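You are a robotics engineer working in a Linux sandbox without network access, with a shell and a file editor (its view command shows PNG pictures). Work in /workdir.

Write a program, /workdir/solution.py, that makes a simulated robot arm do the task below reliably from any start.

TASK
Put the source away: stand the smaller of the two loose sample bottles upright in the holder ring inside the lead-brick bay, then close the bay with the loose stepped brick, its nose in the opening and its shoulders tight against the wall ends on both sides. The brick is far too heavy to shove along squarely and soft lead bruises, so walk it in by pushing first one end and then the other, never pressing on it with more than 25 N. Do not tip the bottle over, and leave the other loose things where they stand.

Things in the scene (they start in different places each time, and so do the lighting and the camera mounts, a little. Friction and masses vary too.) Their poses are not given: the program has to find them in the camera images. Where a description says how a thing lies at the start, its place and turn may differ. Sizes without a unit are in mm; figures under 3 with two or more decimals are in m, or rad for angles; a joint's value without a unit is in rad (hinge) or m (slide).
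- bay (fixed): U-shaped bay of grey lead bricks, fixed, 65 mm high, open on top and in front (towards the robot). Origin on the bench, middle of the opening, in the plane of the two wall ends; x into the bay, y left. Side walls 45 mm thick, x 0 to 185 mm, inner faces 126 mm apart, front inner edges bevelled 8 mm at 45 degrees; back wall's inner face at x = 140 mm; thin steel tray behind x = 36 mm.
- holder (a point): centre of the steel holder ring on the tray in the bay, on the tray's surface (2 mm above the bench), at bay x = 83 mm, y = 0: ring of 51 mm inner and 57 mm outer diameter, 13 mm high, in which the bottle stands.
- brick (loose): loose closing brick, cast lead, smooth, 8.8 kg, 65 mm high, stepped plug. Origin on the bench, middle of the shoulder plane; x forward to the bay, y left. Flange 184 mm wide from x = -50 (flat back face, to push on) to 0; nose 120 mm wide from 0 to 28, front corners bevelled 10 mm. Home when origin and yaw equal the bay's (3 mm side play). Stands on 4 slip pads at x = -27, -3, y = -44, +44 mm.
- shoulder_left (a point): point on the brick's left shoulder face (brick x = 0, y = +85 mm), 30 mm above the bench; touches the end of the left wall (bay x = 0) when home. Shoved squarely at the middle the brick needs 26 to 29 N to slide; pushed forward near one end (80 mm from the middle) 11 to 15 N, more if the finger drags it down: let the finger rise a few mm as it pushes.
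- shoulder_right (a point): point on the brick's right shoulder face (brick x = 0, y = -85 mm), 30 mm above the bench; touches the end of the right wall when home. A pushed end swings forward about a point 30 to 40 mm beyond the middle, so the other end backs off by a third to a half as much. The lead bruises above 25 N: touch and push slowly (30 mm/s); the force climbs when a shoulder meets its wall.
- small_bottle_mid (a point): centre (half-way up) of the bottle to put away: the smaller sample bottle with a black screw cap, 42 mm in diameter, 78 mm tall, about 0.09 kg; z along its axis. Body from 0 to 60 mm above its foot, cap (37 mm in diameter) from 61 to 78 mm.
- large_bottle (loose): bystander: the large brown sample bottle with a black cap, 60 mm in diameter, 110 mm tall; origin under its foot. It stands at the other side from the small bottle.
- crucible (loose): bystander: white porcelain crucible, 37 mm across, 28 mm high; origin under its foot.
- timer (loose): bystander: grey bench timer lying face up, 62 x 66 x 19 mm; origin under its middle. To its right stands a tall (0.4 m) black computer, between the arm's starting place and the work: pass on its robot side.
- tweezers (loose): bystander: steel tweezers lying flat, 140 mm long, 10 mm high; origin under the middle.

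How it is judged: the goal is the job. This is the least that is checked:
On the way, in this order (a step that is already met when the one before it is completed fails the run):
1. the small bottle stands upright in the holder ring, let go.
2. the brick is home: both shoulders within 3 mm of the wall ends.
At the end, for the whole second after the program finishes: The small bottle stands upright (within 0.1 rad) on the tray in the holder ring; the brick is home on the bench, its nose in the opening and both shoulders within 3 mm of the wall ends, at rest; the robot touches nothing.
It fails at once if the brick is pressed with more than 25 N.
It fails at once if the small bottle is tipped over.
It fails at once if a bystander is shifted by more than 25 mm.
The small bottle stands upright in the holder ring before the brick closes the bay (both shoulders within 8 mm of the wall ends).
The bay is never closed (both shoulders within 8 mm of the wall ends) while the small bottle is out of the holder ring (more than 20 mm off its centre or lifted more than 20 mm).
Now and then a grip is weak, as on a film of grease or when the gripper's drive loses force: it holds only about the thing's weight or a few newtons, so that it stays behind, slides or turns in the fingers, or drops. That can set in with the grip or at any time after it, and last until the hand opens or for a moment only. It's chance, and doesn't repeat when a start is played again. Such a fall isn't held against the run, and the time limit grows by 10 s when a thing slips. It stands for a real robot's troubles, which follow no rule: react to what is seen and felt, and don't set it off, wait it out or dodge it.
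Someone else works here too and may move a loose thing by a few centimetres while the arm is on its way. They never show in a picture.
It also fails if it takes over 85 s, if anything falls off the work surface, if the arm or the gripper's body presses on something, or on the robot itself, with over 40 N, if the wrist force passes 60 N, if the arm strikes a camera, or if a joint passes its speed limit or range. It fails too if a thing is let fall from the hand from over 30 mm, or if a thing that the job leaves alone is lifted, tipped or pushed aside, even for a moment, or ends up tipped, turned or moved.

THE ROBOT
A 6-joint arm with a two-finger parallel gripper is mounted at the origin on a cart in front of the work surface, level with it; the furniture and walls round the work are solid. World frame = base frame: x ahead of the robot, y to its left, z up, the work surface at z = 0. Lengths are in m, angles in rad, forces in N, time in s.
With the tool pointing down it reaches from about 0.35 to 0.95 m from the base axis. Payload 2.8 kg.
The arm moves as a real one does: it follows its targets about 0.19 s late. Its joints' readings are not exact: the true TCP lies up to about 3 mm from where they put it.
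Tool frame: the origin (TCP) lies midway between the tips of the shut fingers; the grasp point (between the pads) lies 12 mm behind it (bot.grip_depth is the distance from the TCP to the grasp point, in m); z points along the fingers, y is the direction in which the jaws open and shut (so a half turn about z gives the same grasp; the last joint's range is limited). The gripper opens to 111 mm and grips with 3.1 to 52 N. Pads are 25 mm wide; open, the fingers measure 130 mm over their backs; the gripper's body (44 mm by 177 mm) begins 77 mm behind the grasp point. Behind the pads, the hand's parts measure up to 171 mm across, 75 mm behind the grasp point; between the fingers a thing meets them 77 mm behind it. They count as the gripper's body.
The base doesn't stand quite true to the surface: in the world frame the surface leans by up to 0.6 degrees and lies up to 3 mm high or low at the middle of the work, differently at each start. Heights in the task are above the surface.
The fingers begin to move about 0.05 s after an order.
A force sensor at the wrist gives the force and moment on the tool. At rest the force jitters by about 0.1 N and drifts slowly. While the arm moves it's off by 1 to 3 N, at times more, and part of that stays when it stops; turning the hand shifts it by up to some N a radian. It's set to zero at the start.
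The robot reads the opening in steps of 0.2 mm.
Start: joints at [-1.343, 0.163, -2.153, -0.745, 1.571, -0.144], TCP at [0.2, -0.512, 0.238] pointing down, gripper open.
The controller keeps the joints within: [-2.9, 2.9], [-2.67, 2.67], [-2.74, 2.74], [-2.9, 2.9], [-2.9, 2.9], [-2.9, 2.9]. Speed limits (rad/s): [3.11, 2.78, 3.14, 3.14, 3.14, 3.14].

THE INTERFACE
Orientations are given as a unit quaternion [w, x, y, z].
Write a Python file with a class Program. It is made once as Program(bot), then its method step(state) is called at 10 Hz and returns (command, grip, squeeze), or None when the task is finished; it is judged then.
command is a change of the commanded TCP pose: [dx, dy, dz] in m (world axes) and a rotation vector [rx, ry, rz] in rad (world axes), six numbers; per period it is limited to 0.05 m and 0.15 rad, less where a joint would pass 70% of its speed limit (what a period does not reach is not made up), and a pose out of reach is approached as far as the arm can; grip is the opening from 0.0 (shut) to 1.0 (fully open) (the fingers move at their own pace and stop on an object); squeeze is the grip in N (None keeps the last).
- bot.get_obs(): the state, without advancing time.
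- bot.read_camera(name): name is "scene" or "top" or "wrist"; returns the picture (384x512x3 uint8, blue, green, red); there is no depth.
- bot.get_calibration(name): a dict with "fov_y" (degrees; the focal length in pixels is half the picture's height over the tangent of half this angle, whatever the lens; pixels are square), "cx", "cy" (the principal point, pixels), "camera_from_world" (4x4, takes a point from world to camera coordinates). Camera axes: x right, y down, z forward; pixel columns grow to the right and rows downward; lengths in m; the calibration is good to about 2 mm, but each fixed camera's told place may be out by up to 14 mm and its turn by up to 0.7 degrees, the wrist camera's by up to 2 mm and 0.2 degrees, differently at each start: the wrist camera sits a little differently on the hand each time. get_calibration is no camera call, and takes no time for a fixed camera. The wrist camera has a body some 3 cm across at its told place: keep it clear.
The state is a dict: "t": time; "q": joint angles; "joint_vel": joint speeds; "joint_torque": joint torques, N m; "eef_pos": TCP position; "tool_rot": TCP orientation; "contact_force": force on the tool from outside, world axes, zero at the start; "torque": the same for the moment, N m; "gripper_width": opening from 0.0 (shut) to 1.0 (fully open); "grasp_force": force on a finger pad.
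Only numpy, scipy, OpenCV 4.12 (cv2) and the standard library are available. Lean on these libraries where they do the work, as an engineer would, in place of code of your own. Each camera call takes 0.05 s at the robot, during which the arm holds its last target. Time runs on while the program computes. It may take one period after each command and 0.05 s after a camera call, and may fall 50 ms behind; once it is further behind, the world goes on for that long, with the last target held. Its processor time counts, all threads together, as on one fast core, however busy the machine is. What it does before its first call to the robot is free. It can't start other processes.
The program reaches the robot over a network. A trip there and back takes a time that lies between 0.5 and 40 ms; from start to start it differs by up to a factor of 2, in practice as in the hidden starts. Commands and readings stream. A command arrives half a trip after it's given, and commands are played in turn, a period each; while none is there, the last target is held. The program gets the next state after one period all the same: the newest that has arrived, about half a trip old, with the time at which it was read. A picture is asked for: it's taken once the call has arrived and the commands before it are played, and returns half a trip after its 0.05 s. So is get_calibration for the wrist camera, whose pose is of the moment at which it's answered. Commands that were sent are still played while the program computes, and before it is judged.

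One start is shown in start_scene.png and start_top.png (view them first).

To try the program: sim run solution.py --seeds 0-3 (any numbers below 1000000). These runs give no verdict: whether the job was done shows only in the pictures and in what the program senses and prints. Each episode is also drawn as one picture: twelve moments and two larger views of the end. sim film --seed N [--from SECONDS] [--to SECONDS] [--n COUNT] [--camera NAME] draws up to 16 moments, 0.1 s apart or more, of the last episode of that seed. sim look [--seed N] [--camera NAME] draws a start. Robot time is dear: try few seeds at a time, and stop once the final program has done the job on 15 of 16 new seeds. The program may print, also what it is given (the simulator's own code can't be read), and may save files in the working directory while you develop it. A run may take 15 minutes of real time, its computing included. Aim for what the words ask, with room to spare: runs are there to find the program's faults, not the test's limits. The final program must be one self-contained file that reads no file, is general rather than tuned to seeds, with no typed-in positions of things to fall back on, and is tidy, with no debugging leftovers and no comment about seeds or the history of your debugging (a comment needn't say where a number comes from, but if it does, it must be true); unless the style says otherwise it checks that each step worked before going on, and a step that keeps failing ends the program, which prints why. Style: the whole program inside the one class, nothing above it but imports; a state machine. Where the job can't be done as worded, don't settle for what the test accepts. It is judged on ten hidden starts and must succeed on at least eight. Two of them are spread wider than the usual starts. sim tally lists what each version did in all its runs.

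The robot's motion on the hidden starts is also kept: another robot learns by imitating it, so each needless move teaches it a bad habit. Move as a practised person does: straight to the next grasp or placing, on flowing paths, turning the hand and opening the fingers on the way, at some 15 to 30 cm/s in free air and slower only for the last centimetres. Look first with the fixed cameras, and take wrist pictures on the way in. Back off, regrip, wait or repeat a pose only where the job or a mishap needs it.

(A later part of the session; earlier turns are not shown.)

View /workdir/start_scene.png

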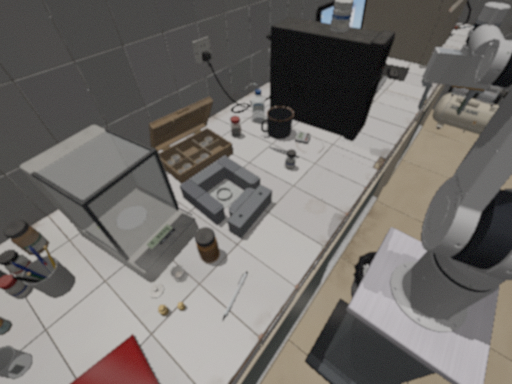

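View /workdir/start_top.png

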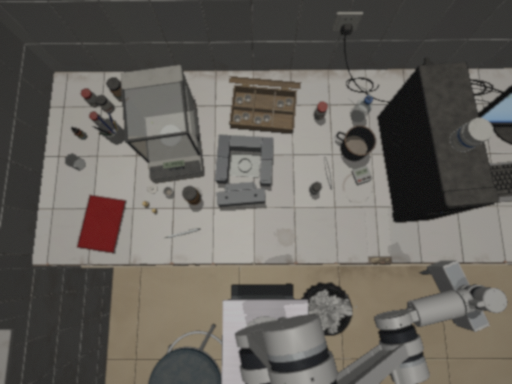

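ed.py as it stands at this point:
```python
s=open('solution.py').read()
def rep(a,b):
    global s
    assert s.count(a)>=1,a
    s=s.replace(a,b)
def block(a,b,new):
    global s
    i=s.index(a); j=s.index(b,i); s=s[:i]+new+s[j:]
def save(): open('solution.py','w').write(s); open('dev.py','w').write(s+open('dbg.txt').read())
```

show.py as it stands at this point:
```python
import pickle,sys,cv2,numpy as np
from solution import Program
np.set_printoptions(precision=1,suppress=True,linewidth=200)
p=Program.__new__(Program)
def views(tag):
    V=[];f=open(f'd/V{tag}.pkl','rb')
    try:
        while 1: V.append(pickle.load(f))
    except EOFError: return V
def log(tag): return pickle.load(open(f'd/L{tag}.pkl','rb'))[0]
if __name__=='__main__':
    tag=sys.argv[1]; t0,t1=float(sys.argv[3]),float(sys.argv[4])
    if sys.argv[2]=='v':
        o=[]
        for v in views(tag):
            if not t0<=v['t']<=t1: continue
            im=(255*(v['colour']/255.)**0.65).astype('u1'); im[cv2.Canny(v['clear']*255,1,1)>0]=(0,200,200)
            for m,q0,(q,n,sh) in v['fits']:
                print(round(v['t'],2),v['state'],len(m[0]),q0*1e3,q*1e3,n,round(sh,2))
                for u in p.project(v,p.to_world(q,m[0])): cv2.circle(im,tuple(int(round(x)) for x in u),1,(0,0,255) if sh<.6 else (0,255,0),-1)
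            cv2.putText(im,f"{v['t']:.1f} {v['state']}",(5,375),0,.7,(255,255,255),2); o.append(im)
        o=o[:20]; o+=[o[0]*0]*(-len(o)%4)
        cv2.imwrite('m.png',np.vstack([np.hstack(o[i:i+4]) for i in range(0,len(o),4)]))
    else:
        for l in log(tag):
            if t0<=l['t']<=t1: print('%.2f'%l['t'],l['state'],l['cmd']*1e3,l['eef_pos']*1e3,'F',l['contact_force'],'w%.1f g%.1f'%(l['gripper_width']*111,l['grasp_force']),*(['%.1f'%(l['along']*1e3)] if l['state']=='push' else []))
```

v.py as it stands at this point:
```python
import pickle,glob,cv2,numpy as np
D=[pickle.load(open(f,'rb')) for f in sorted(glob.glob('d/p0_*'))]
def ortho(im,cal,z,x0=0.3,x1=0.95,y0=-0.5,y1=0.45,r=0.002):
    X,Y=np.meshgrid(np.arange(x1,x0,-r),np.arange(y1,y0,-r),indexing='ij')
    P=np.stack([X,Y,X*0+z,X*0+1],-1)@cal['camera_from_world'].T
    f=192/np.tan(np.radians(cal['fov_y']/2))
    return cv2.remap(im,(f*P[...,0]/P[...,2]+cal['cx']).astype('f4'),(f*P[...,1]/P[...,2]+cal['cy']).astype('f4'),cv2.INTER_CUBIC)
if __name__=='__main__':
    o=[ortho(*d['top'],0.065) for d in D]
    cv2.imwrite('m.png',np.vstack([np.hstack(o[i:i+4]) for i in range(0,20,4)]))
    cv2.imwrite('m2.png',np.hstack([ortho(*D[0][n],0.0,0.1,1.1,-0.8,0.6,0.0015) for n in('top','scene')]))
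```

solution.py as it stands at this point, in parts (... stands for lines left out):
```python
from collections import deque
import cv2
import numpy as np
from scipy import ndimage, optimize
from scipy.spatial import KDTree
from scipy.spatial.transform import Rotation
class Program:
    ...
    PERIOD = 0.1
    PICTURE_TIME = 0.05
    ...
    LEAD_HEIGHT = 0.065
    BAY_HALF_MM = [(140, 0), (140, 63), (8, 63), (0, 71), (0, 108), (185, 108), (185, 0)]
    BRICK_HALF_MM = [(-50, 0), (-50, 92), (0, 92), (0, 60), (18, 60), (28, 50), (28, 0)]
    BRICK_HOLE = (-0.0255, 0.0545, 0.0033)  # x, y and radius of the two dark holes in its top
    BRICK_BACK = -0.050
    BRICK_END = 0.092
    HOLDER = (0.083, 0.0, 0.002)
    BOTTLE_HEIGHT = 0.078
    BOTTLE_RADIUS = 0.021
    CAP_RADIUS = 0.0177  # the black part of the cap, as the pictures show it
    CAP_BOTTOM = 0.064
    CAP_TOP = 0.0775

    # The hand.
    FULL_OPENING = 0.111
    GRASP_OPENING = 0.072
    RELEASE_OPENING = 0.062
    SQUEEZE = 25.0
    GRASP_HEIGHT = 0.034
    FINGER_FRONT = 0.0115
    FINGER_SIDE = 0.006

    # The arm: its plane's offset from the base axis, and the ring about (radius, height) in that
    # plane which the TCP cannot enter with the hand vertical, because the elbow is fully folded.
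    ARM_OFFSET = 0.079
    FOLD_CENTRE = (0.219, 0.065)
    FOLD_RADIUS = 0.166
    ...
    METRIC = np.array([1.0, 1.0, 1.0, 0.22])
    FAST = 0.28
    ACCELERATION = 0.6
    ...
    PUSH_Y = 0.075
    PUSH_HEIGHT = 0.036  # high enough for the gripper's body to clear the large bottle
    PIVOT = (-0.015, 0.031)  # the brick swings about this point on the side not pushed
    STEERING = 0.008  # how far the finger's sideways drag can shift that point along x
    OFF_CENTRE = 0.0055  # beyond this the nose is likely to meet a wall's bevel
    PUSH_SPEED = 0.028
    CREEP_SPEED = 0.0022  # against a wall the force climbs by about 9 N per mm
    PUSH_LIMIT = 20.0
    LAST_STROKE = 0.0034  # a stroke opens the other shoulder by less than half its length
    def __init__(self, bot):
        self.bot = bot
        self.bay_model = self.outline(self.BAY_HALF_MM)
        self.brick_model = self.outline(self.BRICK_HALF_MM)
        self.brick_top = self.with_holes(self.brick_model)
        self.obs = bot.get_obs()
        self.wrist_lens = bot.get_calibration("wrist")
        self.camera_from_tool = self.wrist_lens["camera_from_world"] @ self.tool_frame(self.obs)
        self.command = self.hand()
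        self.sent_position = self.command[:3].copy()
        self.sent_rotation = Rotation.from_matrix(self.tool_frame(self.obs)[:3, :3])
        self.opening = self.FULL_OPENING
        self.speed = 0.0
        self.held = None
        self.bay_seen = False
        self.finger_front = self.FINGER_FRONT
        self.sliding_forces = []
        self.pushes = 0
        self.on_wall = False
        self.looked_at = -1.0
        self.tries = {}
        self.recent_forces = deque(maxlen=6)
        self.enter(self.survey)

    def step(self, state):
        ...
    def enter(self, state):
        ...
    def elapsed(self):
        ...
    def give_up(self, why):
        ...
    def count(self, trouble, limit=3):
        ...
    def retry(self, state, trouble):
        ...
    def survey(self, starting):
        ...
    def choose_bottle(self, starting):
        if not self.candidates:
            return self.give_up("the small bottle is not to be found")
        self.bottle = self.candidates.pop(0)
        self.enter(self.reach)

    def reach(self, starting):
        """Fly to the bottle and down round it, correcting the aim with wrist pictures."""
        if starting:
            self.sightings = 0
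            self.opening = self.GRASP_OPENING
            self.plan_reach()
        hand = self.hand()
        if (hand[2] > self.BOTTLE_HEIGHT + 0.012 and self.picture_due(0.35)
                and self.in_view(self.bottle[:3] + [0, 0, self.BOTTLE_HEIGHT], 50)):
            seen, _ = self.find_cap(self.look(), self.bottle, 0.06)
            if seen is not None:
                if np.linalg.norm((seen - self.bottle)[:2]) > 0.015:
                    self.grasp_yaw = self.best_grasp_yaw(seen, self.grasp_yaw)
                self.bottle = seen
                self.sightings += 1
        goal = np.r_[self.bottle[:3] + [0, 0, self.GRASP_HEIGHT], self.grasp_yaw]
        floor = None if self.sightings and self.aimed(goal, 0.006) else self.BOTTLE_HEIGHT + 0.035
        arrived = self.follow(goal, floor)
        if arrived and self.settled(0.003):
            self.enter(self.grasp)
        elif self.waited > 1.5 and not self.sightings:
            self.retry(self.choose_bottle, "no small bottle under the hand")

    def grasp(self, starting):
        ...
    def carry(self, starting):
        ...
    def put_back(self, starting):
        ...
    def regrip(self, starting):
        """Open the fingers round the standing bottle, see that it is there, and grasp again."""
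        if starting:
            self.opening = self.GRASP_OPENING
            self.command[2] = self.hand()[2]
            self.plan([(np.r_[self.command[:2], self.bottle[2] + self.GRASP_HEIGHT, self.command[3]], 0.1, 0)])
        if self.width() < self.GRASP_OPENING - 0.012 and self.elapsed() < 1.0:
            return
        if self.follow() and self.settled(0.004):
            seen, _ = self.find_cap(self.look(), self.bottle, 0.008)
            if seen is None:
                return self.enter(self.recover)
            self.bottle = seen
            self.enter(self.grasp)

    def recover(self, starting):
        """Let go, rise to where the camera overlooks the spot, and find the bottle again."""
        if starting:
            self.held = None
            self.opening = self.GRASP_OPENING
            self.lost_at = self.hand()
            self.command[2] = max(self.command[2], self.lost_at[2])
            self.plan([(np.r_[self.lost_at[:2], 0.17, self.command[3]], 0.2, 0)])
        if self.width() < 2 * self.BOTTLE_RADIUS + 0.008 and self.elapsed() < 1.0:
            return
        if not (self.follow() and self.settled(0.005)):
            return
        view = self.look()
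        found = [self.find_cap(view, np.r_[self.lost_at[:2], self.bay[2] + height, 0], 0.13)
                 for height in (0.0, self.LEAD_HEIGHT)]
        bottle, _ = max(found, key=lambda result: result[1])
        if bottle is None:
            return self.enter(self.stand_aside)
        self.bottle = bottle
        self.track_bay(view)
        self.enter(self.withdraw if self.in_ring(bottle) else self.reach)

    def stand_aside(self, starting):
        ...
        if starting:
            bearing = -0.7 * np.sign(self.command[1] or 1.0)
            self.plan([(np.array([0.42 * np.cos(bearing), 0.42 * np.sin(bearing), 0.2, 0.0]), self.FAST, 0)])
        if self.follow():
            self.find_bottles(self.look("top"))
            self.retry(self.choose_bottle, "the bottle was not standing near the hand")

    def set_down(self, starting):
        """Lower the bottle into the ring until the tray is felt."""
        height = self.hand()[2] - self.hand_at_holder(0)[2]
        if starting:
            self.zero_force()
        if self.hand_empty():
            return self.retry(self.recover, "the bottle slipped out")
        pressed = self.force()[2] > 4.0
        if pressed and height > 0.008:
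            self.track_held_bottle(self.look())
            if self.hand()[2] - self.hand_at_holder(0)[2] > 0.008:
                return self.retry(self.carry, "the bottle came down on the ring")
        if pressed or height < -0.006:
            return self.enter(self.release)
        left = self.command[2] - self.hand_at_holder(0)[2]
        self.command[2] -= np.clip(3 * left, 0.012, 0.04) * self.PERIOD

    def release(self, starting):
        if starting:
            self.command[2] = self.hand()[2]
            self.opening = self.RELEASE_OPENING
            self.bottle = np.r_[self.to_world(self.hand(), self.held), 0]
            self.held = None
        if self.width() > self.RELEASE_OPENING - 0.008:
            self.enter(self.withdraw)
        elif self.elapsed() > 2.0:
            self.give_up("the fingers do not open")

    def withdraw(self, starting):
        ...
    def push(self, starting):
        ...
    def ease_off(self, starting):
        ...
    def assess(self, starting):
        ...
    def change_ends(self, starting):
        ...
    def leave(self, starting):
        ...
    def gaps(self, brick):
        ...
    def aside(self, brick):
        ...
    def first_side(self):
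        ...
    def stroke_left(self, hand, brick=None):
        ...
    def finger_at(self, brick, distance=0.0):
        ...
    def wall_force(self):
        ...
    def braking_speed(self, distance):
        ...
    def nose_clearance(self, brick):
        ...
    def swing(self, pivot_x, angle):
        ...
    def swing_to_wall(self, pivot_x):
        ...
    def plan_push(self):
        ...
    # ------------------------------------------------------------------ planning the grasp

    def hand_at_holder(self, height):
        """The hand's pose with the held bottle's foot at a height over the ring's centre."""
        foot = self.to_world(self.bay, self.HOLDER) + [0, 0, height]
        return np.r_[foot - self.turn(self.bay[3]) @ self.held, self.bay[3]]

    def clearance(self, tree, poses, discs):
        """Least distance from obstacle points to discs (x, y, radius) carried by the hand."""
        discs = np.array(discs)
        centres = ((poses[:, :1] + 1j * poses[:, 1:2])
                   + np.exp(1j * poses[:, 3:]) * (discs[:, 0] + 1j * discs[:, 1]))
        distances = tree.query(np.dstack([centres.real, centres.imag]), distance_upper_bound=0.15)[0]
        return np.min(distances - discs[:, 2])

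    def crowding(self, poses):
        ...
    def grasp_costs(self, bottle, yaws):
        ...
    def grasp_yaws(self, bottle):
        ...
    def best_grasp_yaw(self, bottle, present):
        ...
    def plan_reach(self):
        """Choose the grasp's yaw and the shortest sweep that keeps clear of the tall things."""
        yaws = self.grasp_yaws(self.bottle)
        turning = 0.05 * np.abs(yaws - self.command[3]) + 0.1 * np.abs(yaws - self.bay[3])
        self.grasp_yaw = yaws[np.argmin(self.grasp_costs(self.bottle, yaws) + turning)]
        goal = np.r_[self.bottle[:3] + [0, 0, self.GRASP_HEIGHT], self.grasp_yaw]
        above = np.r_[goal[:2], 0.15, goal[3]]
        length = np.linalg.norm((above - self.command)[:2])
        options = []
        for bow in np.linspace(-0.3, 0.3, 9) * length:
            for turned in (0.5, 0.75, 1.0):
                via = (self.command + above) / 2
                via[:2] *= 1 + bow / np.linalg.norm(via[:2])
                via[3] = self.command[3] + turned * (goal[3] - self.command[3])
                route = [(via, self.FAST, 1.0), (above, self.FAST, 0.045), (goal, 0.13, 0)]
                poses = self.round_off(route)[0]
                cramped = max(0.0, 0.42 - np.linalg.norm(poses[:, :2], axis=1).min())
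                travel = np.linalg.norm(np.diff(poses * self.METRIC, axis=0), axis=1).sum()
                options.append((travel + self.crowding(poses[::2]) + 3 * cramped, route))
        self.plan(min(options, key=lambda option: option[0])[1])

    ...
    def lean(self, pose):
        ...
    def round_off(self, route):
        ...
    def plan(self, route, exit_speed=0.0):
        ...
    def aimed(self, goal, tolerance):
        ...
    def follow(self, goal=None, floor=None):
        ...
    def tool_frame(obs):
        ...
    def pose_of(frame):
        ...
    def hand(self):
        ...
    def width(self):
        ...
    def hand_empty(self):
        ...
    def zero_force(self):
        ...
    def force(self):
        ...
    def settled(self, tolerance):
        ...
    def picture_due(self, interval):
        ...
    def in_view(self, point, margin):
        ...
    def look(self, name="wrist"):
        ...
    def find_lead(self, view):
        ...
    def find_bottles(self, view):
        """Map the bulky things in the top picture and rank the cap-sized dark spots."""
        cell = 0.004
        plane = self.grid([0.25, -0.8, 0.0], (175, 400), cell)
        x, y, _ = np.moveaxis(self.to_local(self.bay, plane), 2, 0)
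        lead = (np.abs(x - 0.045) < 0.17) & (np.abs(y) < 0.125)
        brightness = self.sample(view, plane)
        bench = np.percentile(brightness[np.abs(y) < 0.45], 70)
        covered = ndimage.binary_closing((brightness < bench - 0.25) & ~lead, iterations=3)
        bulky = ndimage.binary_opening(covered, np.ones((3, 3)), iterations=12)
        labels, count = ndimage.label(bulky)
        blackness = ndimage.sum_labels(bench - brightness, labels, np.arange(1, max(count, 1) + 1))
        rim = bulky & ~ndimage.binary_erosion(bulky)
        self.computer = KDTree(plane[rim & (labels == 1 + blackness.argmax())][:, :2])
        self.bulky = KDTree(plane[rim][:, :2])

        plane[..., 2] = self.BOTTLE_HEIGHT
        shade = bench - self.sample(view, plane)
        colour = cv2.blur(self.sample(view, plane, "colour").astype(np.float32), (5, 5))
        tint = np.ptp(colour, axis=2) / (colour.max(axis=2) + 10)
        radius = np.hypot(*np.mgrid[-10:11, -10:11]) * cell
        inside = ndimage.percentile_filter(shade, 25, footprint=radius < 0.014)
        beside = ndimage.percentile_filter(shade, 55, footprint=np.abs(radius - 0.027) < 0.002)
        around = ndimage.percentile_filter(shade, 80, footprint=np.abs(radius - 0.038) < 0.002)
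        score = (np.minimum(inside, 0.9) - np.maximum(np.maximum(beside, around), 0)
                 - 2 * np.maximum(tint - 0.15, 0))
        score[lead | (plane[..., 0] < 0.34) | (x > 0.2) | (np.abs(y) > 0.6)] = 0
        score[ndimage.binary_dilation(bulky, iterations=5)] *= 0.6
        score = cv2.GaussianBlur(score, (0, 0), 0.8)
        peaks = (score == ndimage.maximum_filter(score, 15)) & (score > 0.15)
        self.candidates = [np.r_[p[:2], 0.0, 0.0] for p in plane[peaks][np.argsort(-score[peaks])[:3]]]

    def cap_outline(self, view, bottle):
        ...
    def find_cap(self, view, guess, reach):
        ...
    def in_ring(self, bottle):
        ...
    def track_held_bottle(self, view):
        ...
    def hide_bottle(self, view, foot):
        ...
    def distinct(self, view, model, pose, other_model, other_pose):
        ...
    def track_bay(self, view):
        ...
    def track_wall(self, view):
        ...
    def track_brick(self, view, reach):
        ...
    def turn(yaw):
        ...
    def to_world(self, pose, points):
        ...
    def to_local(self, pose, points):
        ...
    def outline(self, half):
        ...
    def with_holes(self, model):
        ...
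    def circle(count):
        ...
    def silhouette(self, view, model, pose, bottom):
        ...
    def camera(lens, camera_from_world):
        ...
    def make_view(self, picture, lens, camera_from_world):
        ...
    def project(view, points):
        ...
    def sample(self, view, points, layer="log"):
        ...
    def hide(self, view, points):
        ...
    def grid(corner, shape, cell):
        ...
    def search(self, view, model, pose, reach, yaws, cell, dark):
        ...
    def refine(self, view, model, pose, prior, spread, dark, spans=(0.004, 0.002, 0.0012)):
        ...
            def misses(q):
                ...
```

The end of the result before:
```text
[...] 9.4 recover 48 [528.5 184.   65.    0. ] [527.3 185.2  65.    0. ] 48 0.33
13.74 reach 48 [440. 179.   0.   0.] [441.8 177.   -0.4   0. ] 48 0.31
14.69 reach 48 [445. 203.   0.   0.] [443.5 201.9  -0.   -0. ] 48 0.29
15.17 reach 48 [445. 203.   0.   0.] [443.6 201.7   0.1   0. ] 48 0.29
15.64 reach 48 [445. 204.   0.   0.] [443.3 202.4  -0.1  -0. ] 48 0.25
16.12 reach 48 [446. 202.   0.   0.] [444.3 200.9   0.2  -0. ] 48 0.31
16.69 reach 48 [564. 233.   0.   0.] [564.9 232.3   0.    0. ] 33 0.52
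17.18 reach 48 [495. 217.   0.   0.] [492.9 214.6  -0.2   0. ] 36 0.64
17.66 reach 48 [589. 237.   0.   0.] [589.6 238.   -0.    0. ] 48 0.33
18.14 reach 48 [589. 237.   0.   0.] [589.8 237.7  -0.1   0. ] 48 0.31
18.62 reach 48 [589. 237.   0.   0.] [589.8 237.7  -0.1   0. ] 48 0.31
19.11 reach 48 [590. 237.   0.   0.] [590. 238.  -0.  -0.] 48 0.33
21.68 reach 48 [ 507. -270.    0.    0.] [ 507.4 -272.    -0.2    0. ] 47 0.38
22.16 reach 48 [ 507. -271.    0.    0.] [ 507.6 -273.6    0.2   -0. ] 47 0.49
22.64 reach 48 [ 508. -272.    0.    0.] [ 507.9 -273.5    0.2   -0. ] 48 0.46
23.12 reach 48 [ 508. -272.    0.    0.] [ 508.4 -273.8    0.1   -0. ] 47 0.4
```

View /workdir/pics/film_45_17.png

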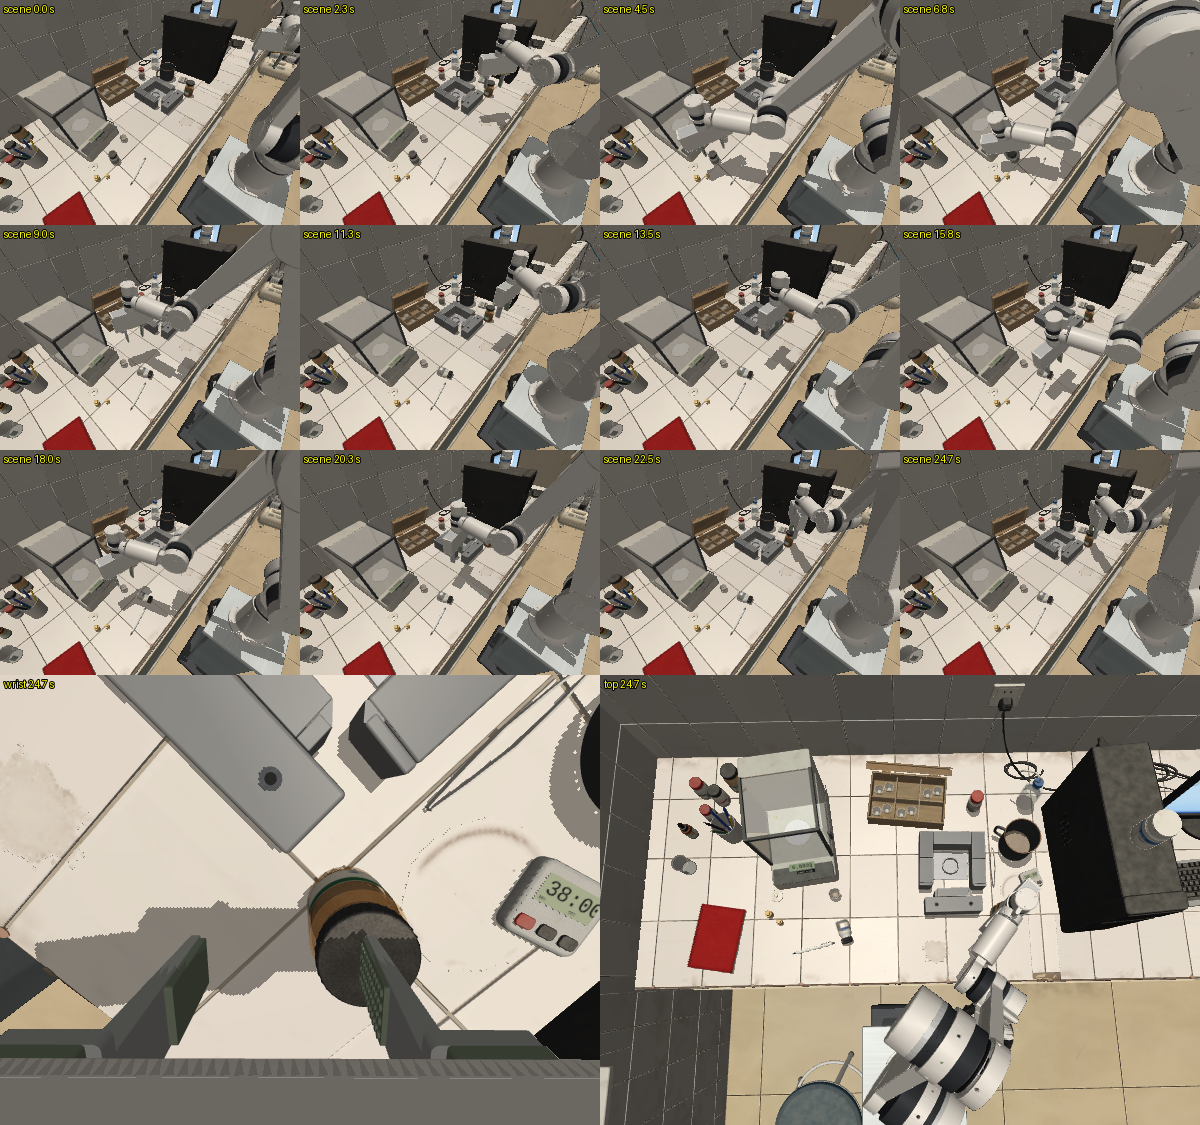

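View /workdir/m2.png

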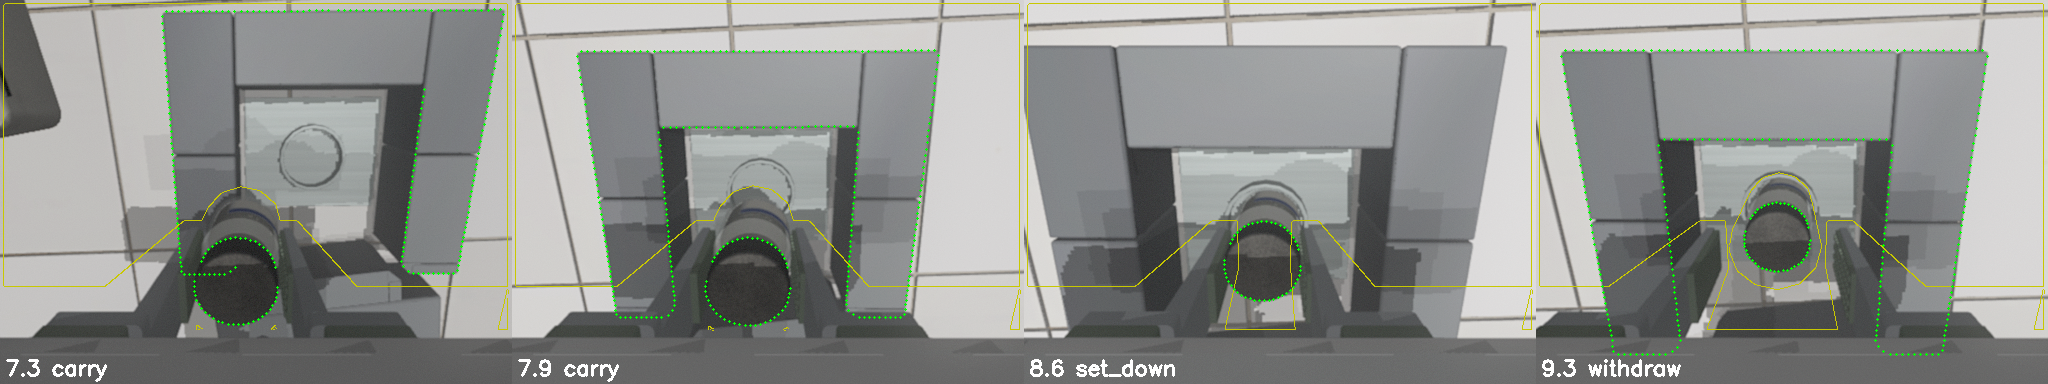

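```bash
cd /workdir; python3 - <<'E'
from ed import *
rep('''        floor = None if self.sightings and self.aimed(goal, 0.006) else self.BOTTLE_HEIGHT + 0.035
        arrived = self.follow(goal, floor)
        if arrived and self.settled(0.003):
            self.enter(self.grasp)
        elif self.waited > 1.5 and not self.sightings:
''','''        floor = None if self.sighted and self.aimed(goal, 0.006) else self.bottle[2] + self.HOVER_HEIGHT
        if self.follow(goal, floor) and (self.settled(0.003) or self.waited > 0.6):
            self.enter(self.grasp)
        elif self.waited > 1.5 and not self.sighted:
''')
rep("self.sightings = 0","self.sighted = False")
rep("                self.bottle = seen\n                self.sightings += 1\n","                self.bottle, self.sighted = seen, True\n")
rep("    FINGER_FRONT =","    HOVER_HEIGHT = 0.125  # above either bottle\n    FINGER_FRONT =")
rep("above = np.r_[goal[:2], 0.15, goal[3]]","above = np.r_[goal[:2], self.bottle[2] + self.HOVER_HEIGHT + 0.025, goal[3]]")
rep("hand[2] > self.BOTTLE_HEIGHT + 0.012 and","hand[2] > self.bottle[2] + self.BOTTLE_HEIGHT + 0.012 and")
rep('''            self.bottle = np.r_[self.to_world(self.hand(), self.held), 0]
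            self.held = None
''','')
rep("            self.held = None\n","")
rep("        self.held = None\n","")
block("    def set_down","    def release",'''    def set_down(self, starting):
        """Lower the bottle into the ring until the tray is felt."""
        if starting:
            self.zero_force()
        if self.hand_empty():
            return self.retry(self.recover, "the bottle slipped out")
        pressed = self.force()[2] > 4.0
        if self.foot_height() > 0.008 and (pressed or self.width() < self.grip_width - 0.002):
            self.grip_width = self.width()
            self.track_held_bottle(self.look())
            if pressed and self.foot_height() > 0.008:
                return self.retry(self.carry, "the bottle came down on the ring")
        if pressed or self.foot_height() < -0.005:
            return self.enter(self.release)
        left = self.command[2] - self.hand_at_holder(0)[2]
        self.command[2] -= np.clip(3 * left, 0.012, 0.04) * self.PERIOD

''')
rep('''    def clearance(self''','''    def foot_height(self):
        return self.hand()[2] - self.hand_at_holder(0)[2]

    def clearance(self''')
rep("(score > 0.15)","(score > 0.28)")
rep('"the small bottle is not to be found"','"no small bottle is to be seen standing on the bench"')
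save()
d=open('dbg.txt').read().replace("(s.bottle[:3]-s.to_world(s.bay,s.HOLDER))","(s.to_world(s.hand(),s.held)-s.to_world(s.bay,s.HOLDER))")
open('dbg.txt','w').write(d); save()
E
cat > t7.py <<'E'
from show import *; from v import D
import solution,types
np.set_printoptions(precision=3)
src=open('solution.py').read().replace("        self.candidates = [","        print(np.sort(score[peaks])[::-1][:3],end=' ')\n        self.candidates = [")
m=types.ModuleType('m');exec(src,m.__dict__);p=m.Program.__new__(m.Program)
p.bay_model=p.outline(p.BAY_HALF_MM);p.brick_model=p.outline(p.BRICK_HALF_MM)
for d in D:
    v=p.make_view(d['top'][0],d['top'][1],d['top'][1]['camera_from_world']);ok=p.find_lead(v);p.find_bottles(v)
    p.command=np.array([.2,-.512,.238,-1.2]);p.bottle=p.candidates[0];p.plan_reach()
    body = [(0, 0, 0.05), (0, 0.068, 0.03), (0, -0.068, 0.03), (0.075, 0, 0.025)]
    print(ok,p.bottle[:2],'yaw %.2f clear %.3f len %.2f'%(p.grasp_yaw,p.clearance(p.computer,p.path,body),p.lengths[-1]),p.to_local(p.bay,p.brick[:3])[:2])
E
python3 t7.py; cat -n solution.py | sed -n 1,470p
```

```text
[0.579] True [ 0.574 -0.304] yaw -0.23 clear 0.056 len 0.60 [-0.033  0.005]
[0.657 0.305] True [ 0.458 -0.216] yaw -0.05 clear 0.085 len 0.58 [-0.035 -0.   ]
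[0.568] True [0.514 0.216] yaw 0.01 clear 0.089 len 0.95 [-0.029 -0.002]
[0.444] True [ 0.574 -0.34 ] yaw -0.79 clear 0.050 len 0.55 [-0.039 -0.023]
[0.658] True [0.518 0.268] yaw -0.43 clear 0.098 len 0.97 [-0.041 -0.002]
[0.653] True [ 0.534 -0.192] yaw -1.52 clear 0.064 len 0.58 [-0.029 -0.002]
[0.456] True [ 0.542 -0.288] yaw -0.10 clear 0.057 len 0.59 [-0.029  0.003]
[0.693] True [ 0.434 -0.428] yaw 1.43 clear 0.034 len 0.76 [-0.029 -0.001]
[0.705 0.284] True [0.422 0.16 ] yaw -0.03 clear 0.082 len 0.89 [-0.035  0.01 ]
[0.603 0.325] True [ 0.574 -0.232] yaw 0.01 clear 0.064 len 0.65 [-0.022  0.013]
[0.498] True [0.518 0.224] yaw -0.11 clear 0.101 len 0.95 [-0.031 -0.004]
[0.662] True [0.462 0.212] yaw -0.09 clear 0.087 len 0.93 [-0.034 -0.008]
[0.514 0.318] True [0.502 0.332] yaw -0.46 clear 0.086 len 1.04 [-0.036  0.01 ]
[0.596] True [0.518 0.276] yaw -0.16 clear 0.110 len 0.99 [-0.029  0.004]
[0.491] True [0.554 0.356] yaw -0.73 clear inf len 1.05 [-0.038  0.004]
[0.476] True [0.47  0.316] yaw -0.19 clear 0.098 len 1.02 [-0.031 -0.004]
[0.594] True [0.442 0.312] yaw -0.04 clear 0.110 len 1.02 [-0.035 -0.008]
[0.479 0.306] True [0.49  0.344] yaw -0.04 clear 0.081 len 1.06 [-0.035 -0.003]
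[0.626 0.292] True [0.602 0.172] yaw 0.02 clear 0.105 len 0.94 [-0.032 -0.001]
[0.49] True [0.514 0.216] yaw -0.12 clear 0.110 len 0.94 [-0.035  0.001]
     1	from collections import deque
     2	
     3	import cv2
     4	import numpy as np
     5	from scipy import ndimage, optimize
     6	from scipy.spatial import KDTree
     7	from scipy.spatial.transform import Rotation
     8	
     9	
    10	class Program:
    11	    """Stand the small bottle in the holder ring, then walk the closing brick home.
    12	
    13	    A state machine: step() runs the method held in self.state, which moves the commanded
    14	    pose on by one period or enters the next state. Poses, of the hand as of things, are
    15	    (x, y, z, yaw). The hand points down, leaning only close to the base; at yaw 0 its
    16	    camera is on the far side.
    17	    """
    18	
    19	    PERIOD = 0.1
    20	    PICTURE_TIME = 0.05
    21	
    22	    # The things.
    23	    LEAD_HEIGHT = 0.065
    24	    BAY_HALF_MM = [(140, 0), (140, 63), (8, 63), (0, 71), (0, 108), (185, 108), (185, 0)]
    25	    BRICK_HALF_MM = [(-50, 0), (-50, 92), (0, 92), (0, 60), (18, 60), (28, 50), (28, 0)]
    26	    BRICK_HOLE = (-0.0255, 0.0545, 0.0033)  # x, y and radius of the two dark holes in its top
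    27	    BRICK_BACK = -0.050
    28	    BRICK_END = 0.092
    29	    HOLDER = (0.083, 0.0, 0.002)
    30	    BOTTLE_HEIGHT = 0.078
    31	    BOTTLE_RADIUS = 0.021
    32	    CAP_RADIUS = 0.0177  # the black part of the cap, as the pictures show it
    33	    CAP_BOTTOM = 0.064
    34	    CAP_TOP = 0.0775
    35	
    36	    # The hand.
    37	    FULL_OPENING = 0.111
    38	    GRASP_OPENING = 0.072
    39	    RELEASE_OPENING = 0.062
    40	    SQUEEZE = 25.0
    41	    GRASP_HEIGHT = 0.034
    42	    HOVER_HEIGHT = 0.125  # above either bottle
    43	    FINGER_FRONT = 0.0115
    44	    FINGER_SIDE = 0.006
    45	
    46	    # The arm: its plane's offset from the base axis, and the ring about (radius, height) in that
    47	    # plane which the TCP cannot enter with the hand vertical, because the elbow is fully folded.
    48	    ARM_OFFSET = 0.079
    49	    FOLD_CENTRE = (0.219, 0.065)
    50	    FOLD_RADIUS = 0.166
    51	
    52	    # Motion. A turn of one radian counts as 0.22 m of path.
    53	    METRIC = np.array([1.0, 1.0, 1.0, 0.22])
    54	    FAST = 0.28
    55	    ACCELERATION = 0.6
    56	
    57	    # Pushing.
    58	    PUSH_Y = 0.075
    59	    PUSH_HEIGHT = 0.036  # high enough for the gripper's body to clear the large bottle
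    60	    PIVOT = (-0.015, 0.031)  # the brick swings about this point on the side not pushed
    61	    STEERING = 0.008  # how far the finger's sideways drag can shift that point along x
    62	    OFF_CENTRE = 0.0055  # beyond this the nose is likely to meet a wall's bevel
    63	    PUSH_SPEED = 0.028
    64	    CREEP_SPEED = 0.0022  # against a wall the force climbs by about 9 N per mm
    65	    PUSH_LIMIT = 20.0
    66	    LAST_STROKE = 0.0034  # a stroke opens the other shoulder by less than half its length
    67	
    68	    def __init__(self, bot):
    69	        self.bot = bot
    70	        self.bay_model = self.outline(self.BAY_HALF_MM)
    71	        self.brick_model = self.outline(self.BRICK_HALF_MM)
    72	        self.brick_top = self.with_holes(self.brick_model)
    73	        self.obs = bot.get_obs()
    74	        self.wrist_lens = bot.get_calibration("wrist")
    75	        self.camera_from_tool = self.wrist_lens["camera_from_world"] @ self.tool_frame(self.obs)
    76	        self.command = self.hand()
    77	        self.sent_position = self.command[:3].copy()
    78	        self.sent_rotation = Rotation.from_matrix(self.tool_frame(self.obs)[:3, :3])
    79	        self.opening = self.FULL_OPENING
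    80	        self.speed = 0.0
    81	        self.bay_seen = False
    82	        self.finger_front = self.FINGER_FRONT
    83	        self.sliding_forces = []
    84	        self.pushes = 0
    85	        self.on_wall = False
    86	        self.looked_at = -1.0
    87	        self.tries = {}
    88	        self.recent_forces = deque(maxlen=6)
    89	        self.enter(self.survey)
    90	
    91	    def step(self, state):
    92	        self.obs = state
    93	        self.recent_forces.append(state["contact_force"])
    94	        while self.state is not None:
    95	            running, starting, self.starting = self.state, self.starting, False
    96	            running(starting)
    97	            if not self.starting:
    98	                break
    99	        if self.state is None:
   100	            return None
   101	        bearing = np.arctan2(self.command[1], self.command[0])
   102	        rotation = (Rotation.from_rotvec(self.lean(self.command) * self.turn(bearing)[:, 1])
   103	                    * Rotation.from_euler("xz", [np.pi, self.command[3]]))
   104	        change = np.r_[self.command[:3] - self.sent_position,
   105	                       (rotation * self.sent_rotation.inv()).as_rotvec()]
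   106	        self.sent_position, self.sent_rotation = self.command[:3].copy(), rotation
   107	        return change, self.opening / self.FULL_OPENING, self.SQUEEZE
   108	
   109	    def enter(self, state):
   110	        self.state, self.starting, self.entered = state, True, self.obs["t"]
   111	
   112	    def elapsed(self):
   113	        return self.obs["t"] - self.entered
   114	
   115	    def give_up(self, why):
   116	        print("Giving up:", why)
   117	        self.enter(None)
   118	
   119	    def count(self, trouble, limit=3):
   120	        """Note a trouble; give up and return False if it keeps coming back."""
   121	        self.tries[trouble] = self.tries.get(trouble, 0) + 1
   122	        if self.tries[trouble] > limit:
   123	            self.give_up(trouble)
   124	            return False
   125	        print(f"{self.obs['t']:.1f} s: {trouble}")
   126	        return True
   127	
   128	    def retry(self, state, trouble):
   129	        if self.count(trouble):
   130	            self.enter(state)
   131	
   132	    # ------------------------------------------------------------------ states: the bottle
   133	
   134	    def survey(self, starting):
   135	        """Find everything roughly with the top camera."""
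   136	        view = self.look("top")
   137	        if not self.find_lead(view):
   138	            return self.retry(self.survey, "the bay and the brick are not to be seen")
   139	        self.find_bottles(view)
   140	        self.enter(self.choose_bottle)
   141	
   142	    def choose_bottle(self, starting):
   143	        if not self.candidates:
   144	            return self.give_up("no small bottle is to be seen standing on the bench")
   145	        self.bottle = self.candidates.pop(0)
   146	        self.enter(self.reach)
   147	
   148	    def reach(self, starting):
   149	        """Fly to the bottle and down round it, correcting the aim with wrist pictures."""
   150	        if starting:
   151	            self.sighted = False
   152	            self.opening = self.GRASP_OPENING
   153	            self.plan_reach()
   154	        hand = self.hand()
   155	        if (hand[2] > self.bottle[2] + self.BOTTLE_HEIGHT + 0.012 and self.picture_due(0.35)
   156	                and self.in_view(self.bottle[:3] + [0, 0, self.BOTTLE_HEIGHT], 50)):
   157	            seen, _ = self.find_cap(self.look(), self.bottle, 0.06)
   158	            if seen is not None:
   159	                if np.linalg.norm((seen - self.bottle)[:2]) > 0.015:
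   160	                    self.grasp_yaw = self.best_grasp_yaw(seen, self.grasp_yaw)
   161	                self.bottle, self.sighted = seen, True
   162	        goal = np.r_[self.bottle[:3] + [0, 0, self.GRASP_HEIGHT], self.grasp_yaw]
   163	        floor = None if self.sighted and self.aimed(goal, 0.006) else self.bottle[2] + self.HOVER_HEIGHT
   164	        if self.follow(goal, floor) and (self.settled(0.003) or self.waited > 0.6):
   165	            self.enter(self.grasp)
   166	        elif self.waited > 1.5 and not self.sighted:
   167	            self.retry(self.choose_bottle, "no small bottle under the hand")
   168	
   169	    def grasp(self, starting):
   170	        """Close the fingers, check the grip, and note where the bottle sits in the hand."""
   171	        self.opening = 0.0
   172	        gripped = abs(self.width() - 2 * self.BOTTLE_RADIUS) < 0.003
   173	        if gripped and self.obs["grasp_force"] > 0.5 * self.SQUEEZE:
   174	            self.held = self.to_local(self.hand(), self.bottle[:3]) * [1, 0, 1]
   175	            self.grip_width = self.width()
   176	            self.enter(self.carry)
   177	        elif self.elapsed() > 0.9:
   178	            self.retry(*((self.regrip, "the grip is weak") if gripped else (self.recover, "the grasp missed")))
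   179	
   180	    def carry(self, starting):
   181	        """Lift the bottle over the wall and lower it to just above the ring, watching the grip."""
   182	        goal = self.hand_at_holder(0.020)
   183	        over = self.hand_at_holder(self.LEAD_HEIGHT + 0.024)[2]
   184	        if starting:
   185	            self.picked_at = self.hand()
   186	            lift = np.r_[self.command[:2], max(over, self.command[2] + 0.03), self.command[3]]
   187	            above = np.r_[goal[:2], lift[2], goal[3]]
   188	            self.plan([(lift, 0.2, 0.03), (above, self.FAST, 0.03), (goal, 0.12, 0)], 0.04)
   189	        if self.hand_empty():
   190	            return self.retry(self.recover, "the bottle slipped out")
   191	        hand = self.hand()
   192	        near = np.linalg.norm((hand - goal)[:2]) < 0.09
   193	        narrowed = self.width() < self.grip_width - 0.002
   194	        weak = self.obs["grasp_force"] < 0.3 * self.SQUEEZE
   195	        slid = 0.0
   196	        if narrowed or (hand[2] > self.picked_at[2] + 0.04 and self.picture_due(0.4)
   197	                        and (near or self.looked_at < self.entered)):
   198	            view = self.look()
   199	            self.grip_width = self.width()
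   200	            slid = self.track_held_bottle(view)
   201	            if near:
   202	                self.hide_bottle(view, self.to_world(view["hand"], self.held))
   203	                self.track_bay(view)
   204	        if (weak or narrowed or slid > 0.008) and np.linalg.norm((hand - self.picked_at)[:2]) < 0.03 and not near:
   205	            return self.retry(self.put_back, "the bottle is slipping")
   206	        goal = self.hand_at_holder(0.020)
   207	        floor = None if self.bay_seen and self.aimed(goal, 0.008) else over - 0.008
   208	        if self.follow(goal, floor):
   209	            self.enter(self.set_down)
   210	        elif self.waited > 2.0 and not self.bay_seen:
   211	            self.give_up("the wrist camera cannot make out the bay")
   212	
   213	    def put_back(self, starting):
   214	        """Stand a slipping bottle where it came from, to take a fresh grip."""
   215	        if starting:
   216	            self.zero_force()
   217	            goal = np.r_[self.picked_at[:2], self.bottle[2] - self.held[2] + 0.004, self.command[3]]
   218	            self.plan([(np.r_[goal[:2], self.command[2], goal[3]], 0.1, 0.02), (goal, 0.1, 0)], 0.015)
   219	        if self.hand_empty():
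   220	            return self.enter(self.recover)
   221	        lowest = self.picked_at[2] - 0.003
   222	        if self.force()[2] > 5.0 or (self.command[2] <= lowest and self.settled(0.004)):
   223	            return self.enter(self.regrip)
   224	        if self.progress < self.lengths[-1] - 1e-4:
   225	            self.follow()
   226	        else:
   227	            self.command[2] = max(self.command[2] - 0.015 * self.PERIOD, lowest)
   228	
   229	    def regrip(self, starting):
   230	        """Open the fingers round the standing bottle, see that it is there, and grasp again."""
   231	        if starting:
   232	            self.opening = self.GRASP_OPENING
   233	            self.command[2] = self.hand()[2]
   234	            self.plan([(np.r_[self.command[:2], self.bottle[2] + self.GRASP_HEIGHT, self.command[3]], 0.1, 0)])
   235	        if self.width() < self.GRASP_OPENING - 0.012 and self.elapsed() < 1.0:
   236	            return
   237	        if self.follow() and self.settled(0.004):
   238	            seen, _ = self.find_cap(self.look(), self.bottle, 0.008)
   239	            if seen is None:
   240	                return self.enter(self.recover)
   241	            self.bottle = seen
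   242	            self.enter(self.grasp)
   243	
   244	    def recover(self, starting):
   245	        """Let go, rise to where the camera overlooks the spot, and find the bottle again."""
   246	        if starting:
   247	            self.opening = self.GRASP_OPENING
   248	            self.lost_at = self.hand()
   249	            self.command[2] = max(self.command[2], self.lost_at[2])
   250	            self.plan([(np.r_[self.lost_at[:2], 0.17, self.command[3]], 0.2, 0)])
   251	        if self.width() < 2 * self.BOTTLE_RADIUS + 0.008 and self.elapsed() < 1.0:
   252	            return
   253	        if not (self.follow() and self.settled(0.005)):
   254	            return
   255	        view = self.look()
   256	        found = [self.find_cap(view, np.r_[self.lost_at[:2], self.bay[2] + height, 0], 0.13)
   257	                 for height in (0.0, self.LEAD_HEIGHT)]
   258	        bottle, _ = max(found, key=lambda result: result[1])
   259	        if bottle is None:
   260	            return self.enter(self.stand_aside)
   261	        self.bottle = bottle
   262	        self.track_bay(view)
   263	        self.enter(self.withdraw if self.in_ring(bottle) else self.reach)
   264	
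   265	    def stand_aside(self, starting):
   266	        """Take the arm out of the top camera's way and survey the bench again."""
   267	        if starting:
   268	            bearing = -0.7 * np.sign(self.command[1] or 1.0)
   269	            self.plan([(np.array([0.42 * np.cos(bearing), 0.42 * np.sin(bearing), 0.2, 0.0]), self.FAST, 0)])
   270	        if self.follow():
   271	            self.find_bottles(self.look("top"))
   272	            self.retry(self.choose_bottle, "the bottle was not standing near the hand")
   273	
   274	    def set_down(self, starting):
   275	        """Lower the bottle into the ring until the tray is felt."""
   276	        if starting:
   277	            self.zero_force()
   278	        if self.hand_empty():
   279	            return self.retry(self.recover, "the bottle slipped out")
   280	        pressed = self.force()[2] > 4.0
   281	        if self.foot_height() > 0.008 and (pressed or self.width() < self.grip_width - 0.002):
   282	            self.grip_width = self.width()
   283	            self.track_held_bottle(self.look())
   284	            if pressed and self.foot_height() > 0.008:
   285	                return self.retry(self.carry, "the bottle came down on the ring")
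   286	        if pressed or self.foot_height() < -0.005:
   287	            return self.enter(self.release)
   288	        left = self.command[2] - self.hand_at_holder(0)[2]
   289	        self.command[2] -= np.clip(3 * left, 0.012, 0.04) * self.PERIOD
   290	
   291	    def release(self, starting):
   292	        if starting:
   293	            self.command[2] = self.hand()[2]
   294	            self.opening = self.RELEASE_OPENING
   295	        if self.width() > self.RELEASE_OPENING - 0.008:
   296	            self.enter(self.withdraw)
   297	        elif self.elapsed() > 2.0:
   298	            self.give_up("the fingers do not open")
   299	
   300	    def withdraw(self, starting):
   301	        """Rise out of the bay and swing down behind the brick, checking bottle and brick."""
   302	        over = self.bay[2] + self.BOTTLE_HEIGHT + 0.028
   303	        if starting:
   304	            self.bottle_checked = self.brick_seen = False
   305	            self.side = self.first_side()
   306	            goal = self.finger_at(self.brick, 0.016)
   307	            lift = np.r_[self.command[:2], over, self.command[3]]
   308	            self.plan([(lift, 0.2, 0.022), (np.r_[goal[:2], over, goal[3]], self.FAST, 0.03), (goal, 0.15, 0)], 0.02)
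   309	        hand = self.hand()
   310	        holder = self.to_world(self.bay, self.HOLDER)
   311	        if not self.bottle_checked and hand[2] > 0.07:
   312	            view = self.look()
   313	            seen, _ = self.find_cap(view, np.r_[holder, 0], 0.04)
   314	            if seen is None or not self.in_ring(seen):
   315	                return self.retry(self.recover, "the bottle is not in the ring")
   316	            self.bottle_checked = True
   317	            self.hide_bottle(view, holder)
   318	            self.track_bay(view)
   319	        behind = self.to_local(self.bay, hand[:3])[0]
   320	        if behind < 0.04:
   321	            self.opening = 0.0
   322	        if behind < -0.01 and hand[2] > 0.08 and self.picture_due(0.4):
   323	            view = self.look()
   324	            self.brick_seen |= self.track_brick(view, 0.045)
   325	        goal = self.finger_at(self.brick, 0.016)
   326	        floor = None if self.brick_seen and self.aimed(goal, 0.006) else over - 0.012
   327	        if self.follow(goal, floor):
   328	            self.enter(self.push)
   329	        elif self.waited > 2.0 and not self.brick_seen:
   330	            self.give_up("the wrist camera cannot make out the brick")
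   331	
   332	    # ------------------------------------------------------------------ states: the brick
   333	
   334	    def push(self, starting):
   335	        """Push one end forward, slowing as its shoulder nears the wall.
   336	
   337	        A long stroke stops just short of the wall; a short one creeps on until the wall is felt."""
   338	        if starting:
   339	            self.zero_force()
   340	            self.plan_push()
   341	            self.felt = []
   342	        force = self.force()
   343	        forward = -force @ self.turn(self.bay[3])[:, 0]
   344	        hand_left = self.stroke_left(self.hand())
   345	        self.felt.append((hand_left, forward))
   346	        self.commanded_left.append(self.stroke_left(self.command))
   347	        # The arm is three periods behind its commands, and gives way under the load.
   348	        behind = hand_left - self.commanded_left[0]
   349	        give = min(behind, 0.0035) if forward > 7.0 and len(self.felt) > 3 else min(behind, 0.0) + 0.0013
   350	        left = self.commanded_left[-1] + give
   351	        self.blocked = np.linalg.norm(force) > self.PUSH_LIMIT or (left < 0.003 and forward > self.wall_force())
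   352	        if self.blocked or left < (-0.004 if self.short_stroke else self.margin):
   353	            return self.enter(self.ease_off)
   354	        tight_spot = np.min(self.tight_spots[self.tight_spots > self.along - 0.005], initial=np.inf)
   355	        speed = min(self.braking_speed(left - self.margin), self.braking_speed(tight_spot - self.along))
   356	        self.along += np.clip(speed, self.CREEP_SPEED, self.PUSH_SPEED) * self.PERIOD
   357	        self.command = np.array([np.interp(self.along, self.push_lengths, c) for c in self.push_path.T])
   358	
   359	    def ease_off(self, starting):
   360	        """Take the load off the brick, then see how it stands before the finger has left it."""
   361	        if starting:
   362	            self.command[:2] = self.hand()[:2]
   363	            self.retreat = iter((0.003, 0.006))
   364	        distance = next(self.retreat, None)
   365	        if distance is None:
   366	            return self.enter(self.assess)
   367	        self.command[:3] -= distance * self.turn(self.brick[3])[:, 0]
   368	
   369	    def assess(self, starting):
   370	        """See where the brick has got to, and either finish or go to the other end."""
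   371	        view = self.look()
   372	        self.brick = min(self.push_poses, key=lambda pose: abs(self.stroke_left(view["hand"], pose)))
   373	        if self.track_brick(view, 0.008):
   374	            self.track_wall(view)
   375	            slack = self.stroke_left(view["hand"], self.brick)
   376	            self.finger_front += np.clip(slack, -0.004, 0.004) * (0.5 if self.pushes else 1.0)
   377	        elif not self.count("the wrist camera has lost the brick"):
   378	            return
   379	        self.pushes += 1
   380	        pushed, other = self.gaps(self.brick)[::self.side]
   381	        left, forward = np.array(self.felt).T
   382	        untouched = left[:np.argmax(forward > 5.0) + 1]
   383	        stroke = np.mean(untouched[-2:]) - left[-1]
   384	        other_was_on_wall, self.on_wall = self.on_wall, self.blocked and pushed < 0.002
   385	        if self.on_wall:
   386	            self.bay[:3] -= 0.6 * pushed * self.turn(self.bay[3])[:, 0]
   387	            if other_was_on_wall and stroke < self.LAST_STROKE and other - pushed < 0.005:
   388	                print(f"Brick home after {self.pushes} pushes, the last of {1000 * stroke:.1f} mm.")
   389	                return self.enter(self.leave)
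   390	        if not self.blocked:
   391	            self.sliding_forces += list(forward[forward > 5.0])
   392	        if self.pushes >= 14:
   393	            return self.give_up("the brick will not go home")
   394	        self.side = -self.side
   395	        self.enter(self.change_ends)
   396	
   397	    def change_ends(self, starting):
   398	        if starting:
   399	            here = self.to_local(self.brick, self.command[:3])
   400	            there = self.finger_at(self.brick, 0.016)
   401	            back = [here[0] + self.stroke_left(self.command, self.brick) - 0.019, here[1], self.PUSH_HEIGHT]
   402	            self.plan([(np.r_[self.to_world(self.brick, back), there[3]], 0.15, 0.02),
   403	                       (there, self.FAST, 0.02), (self.finger_at(self.brick, 0.006), 0.1, 0)], self.PUSH_SPEED)
   404	        if self.follow():
   405	            self.enter(self.push)
   406	
   407	    def leave(self, starting):
   408	        if starting:
   409	            self.plan([(np.r_[self.to_world(self.command, [-0.025, 0, 0.015]), self.command[3]], 0.15, 0)])
   410	        if self.follow():
   411	            self.enter(None)
   412	
   413	    # ------------------------------------------------------------------ planning the pushes
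   414	
   415	    def gaps(self, brick):
   416	        """How far the left and right outer shoulder corners are from the plane of the wall ends."""
   417	        corners = self.to_world(brick, [[0, self.BRICK_END, 0], [0, -self.BRICK_END, 0]])
   418	        return -self.to_local(self.bay, corners)[:, 0]
   419	
   420	    def aside(self, brick):
   421	        """How far the middle of the brick's pads is to the left of the bay's centre line."""
   422	        return self.to_local(self.bay, self.to_world(brick, [self.PIVOT[0], 0, 0]))[1]
   423	
   424	    def first_side(self):
   425	        """The end to push first (1 is left): the trailing one, or the one that lies too far out."""
   426	        left, right = self.gaps(self.brick)
   427	        aside = self.aside(self.brick)
   428	        if abs(aside) > self.OFF_CENTRE and (left - right) * np.sign(aside) > -0.015:
   429	            return 1 if aside > 0 else -1
   430	        return 1 if left > right else -1
   431	
   432	    def stroke_left(self, hand, brick=None):
   433	        """How far the shut fingers are from the brick's back, by default at the end of this push."""
   434	        brick = self.brick_goal if brick is None else brick
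   435	        skew = brick[3] - self.bay[3]
   436	        front = self.finger_front + np.tan(self.lean(hand)) * (self.bay[2] + self.LEAD_HEIGHT - hand[2])
   437	        depth = front * np.cos(skew) + self.FINGER_SIDE * abs(np.sin(skew))
   438	        return self.BRICK_BACK - depth - self.to_local(brick, hand[:3])[0]
   439	
   440	    def finger_at(self, brick, distance=0.0):
   441	        """The hand's pose with the shut fingers at a distance behind the end to be pushed."""
   442	        point = [self.BRICK_BACK - self.finger_front - distance, self.side * self.PUSH_Y, 0.0]
   443	        hand = np.r_[self.to_world(brick, point)[:2], self.bay[2] + self.PUSH_HEIGHT, self.bay[3]]
   444	        for _ in range(2):
   445	            hand[:3] += (self.stroke_left(hand, brick) - distance) * self.turn(brick[3])[:, 0]
   446	        return hand
   447	
   448	    def wall_force(self):
   449	        """A push clearly harder than the brick has needed to slide."""
   450	        if not self.sliding_forces:
   451	            return self.PUSH_LIMIT
   452	        return np.clip(np.percentile(self.sliding_forces, 75) + 4.0, 14.5, 18.5)
   453	
   454	    def braking_speed(self, distance):
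   455	        change = 0.05 * self.PERIOD
   456	        return np.sqrt(change ** 2 / 4 + 2 * 0.05 * max(distance, 0.0)) - change / 2
   457	
   458	    def nose_clearance(self, brick):
   459	        """The least distance between the nose and the wall on the pushed side."""
   460	        clearances = []
   461	        for half, pose, corners, other in ((self.BAY_HALF_MM, self.bay, self.BRICK_HALF_MM[4:6], brick),
   462	                                           (self.BRICK_HALF_MM[3:], brick, self.BAY_HALF_MM[2:4], self.bay)):
   463	            polygon = np.float32(half + [(x, -y) for x, y in half[::-1]])
   464	            points = np.array([(x, self.side * y, 0) for x, y in corners]) / 1000
   465	            clearances += [-cv2.pointPolygonTest(polygon, (x, y), True)
   466	                           for x, y, _ in 1000 * self.to_local(pose, self.to_world(other, points))]
   467	        return min(clearances) / 1000
   468	
   469	    def swing(self, pivot_x, angle):
   470	        """The brick's pose after the pushed end has swung forward by an angle."""
```

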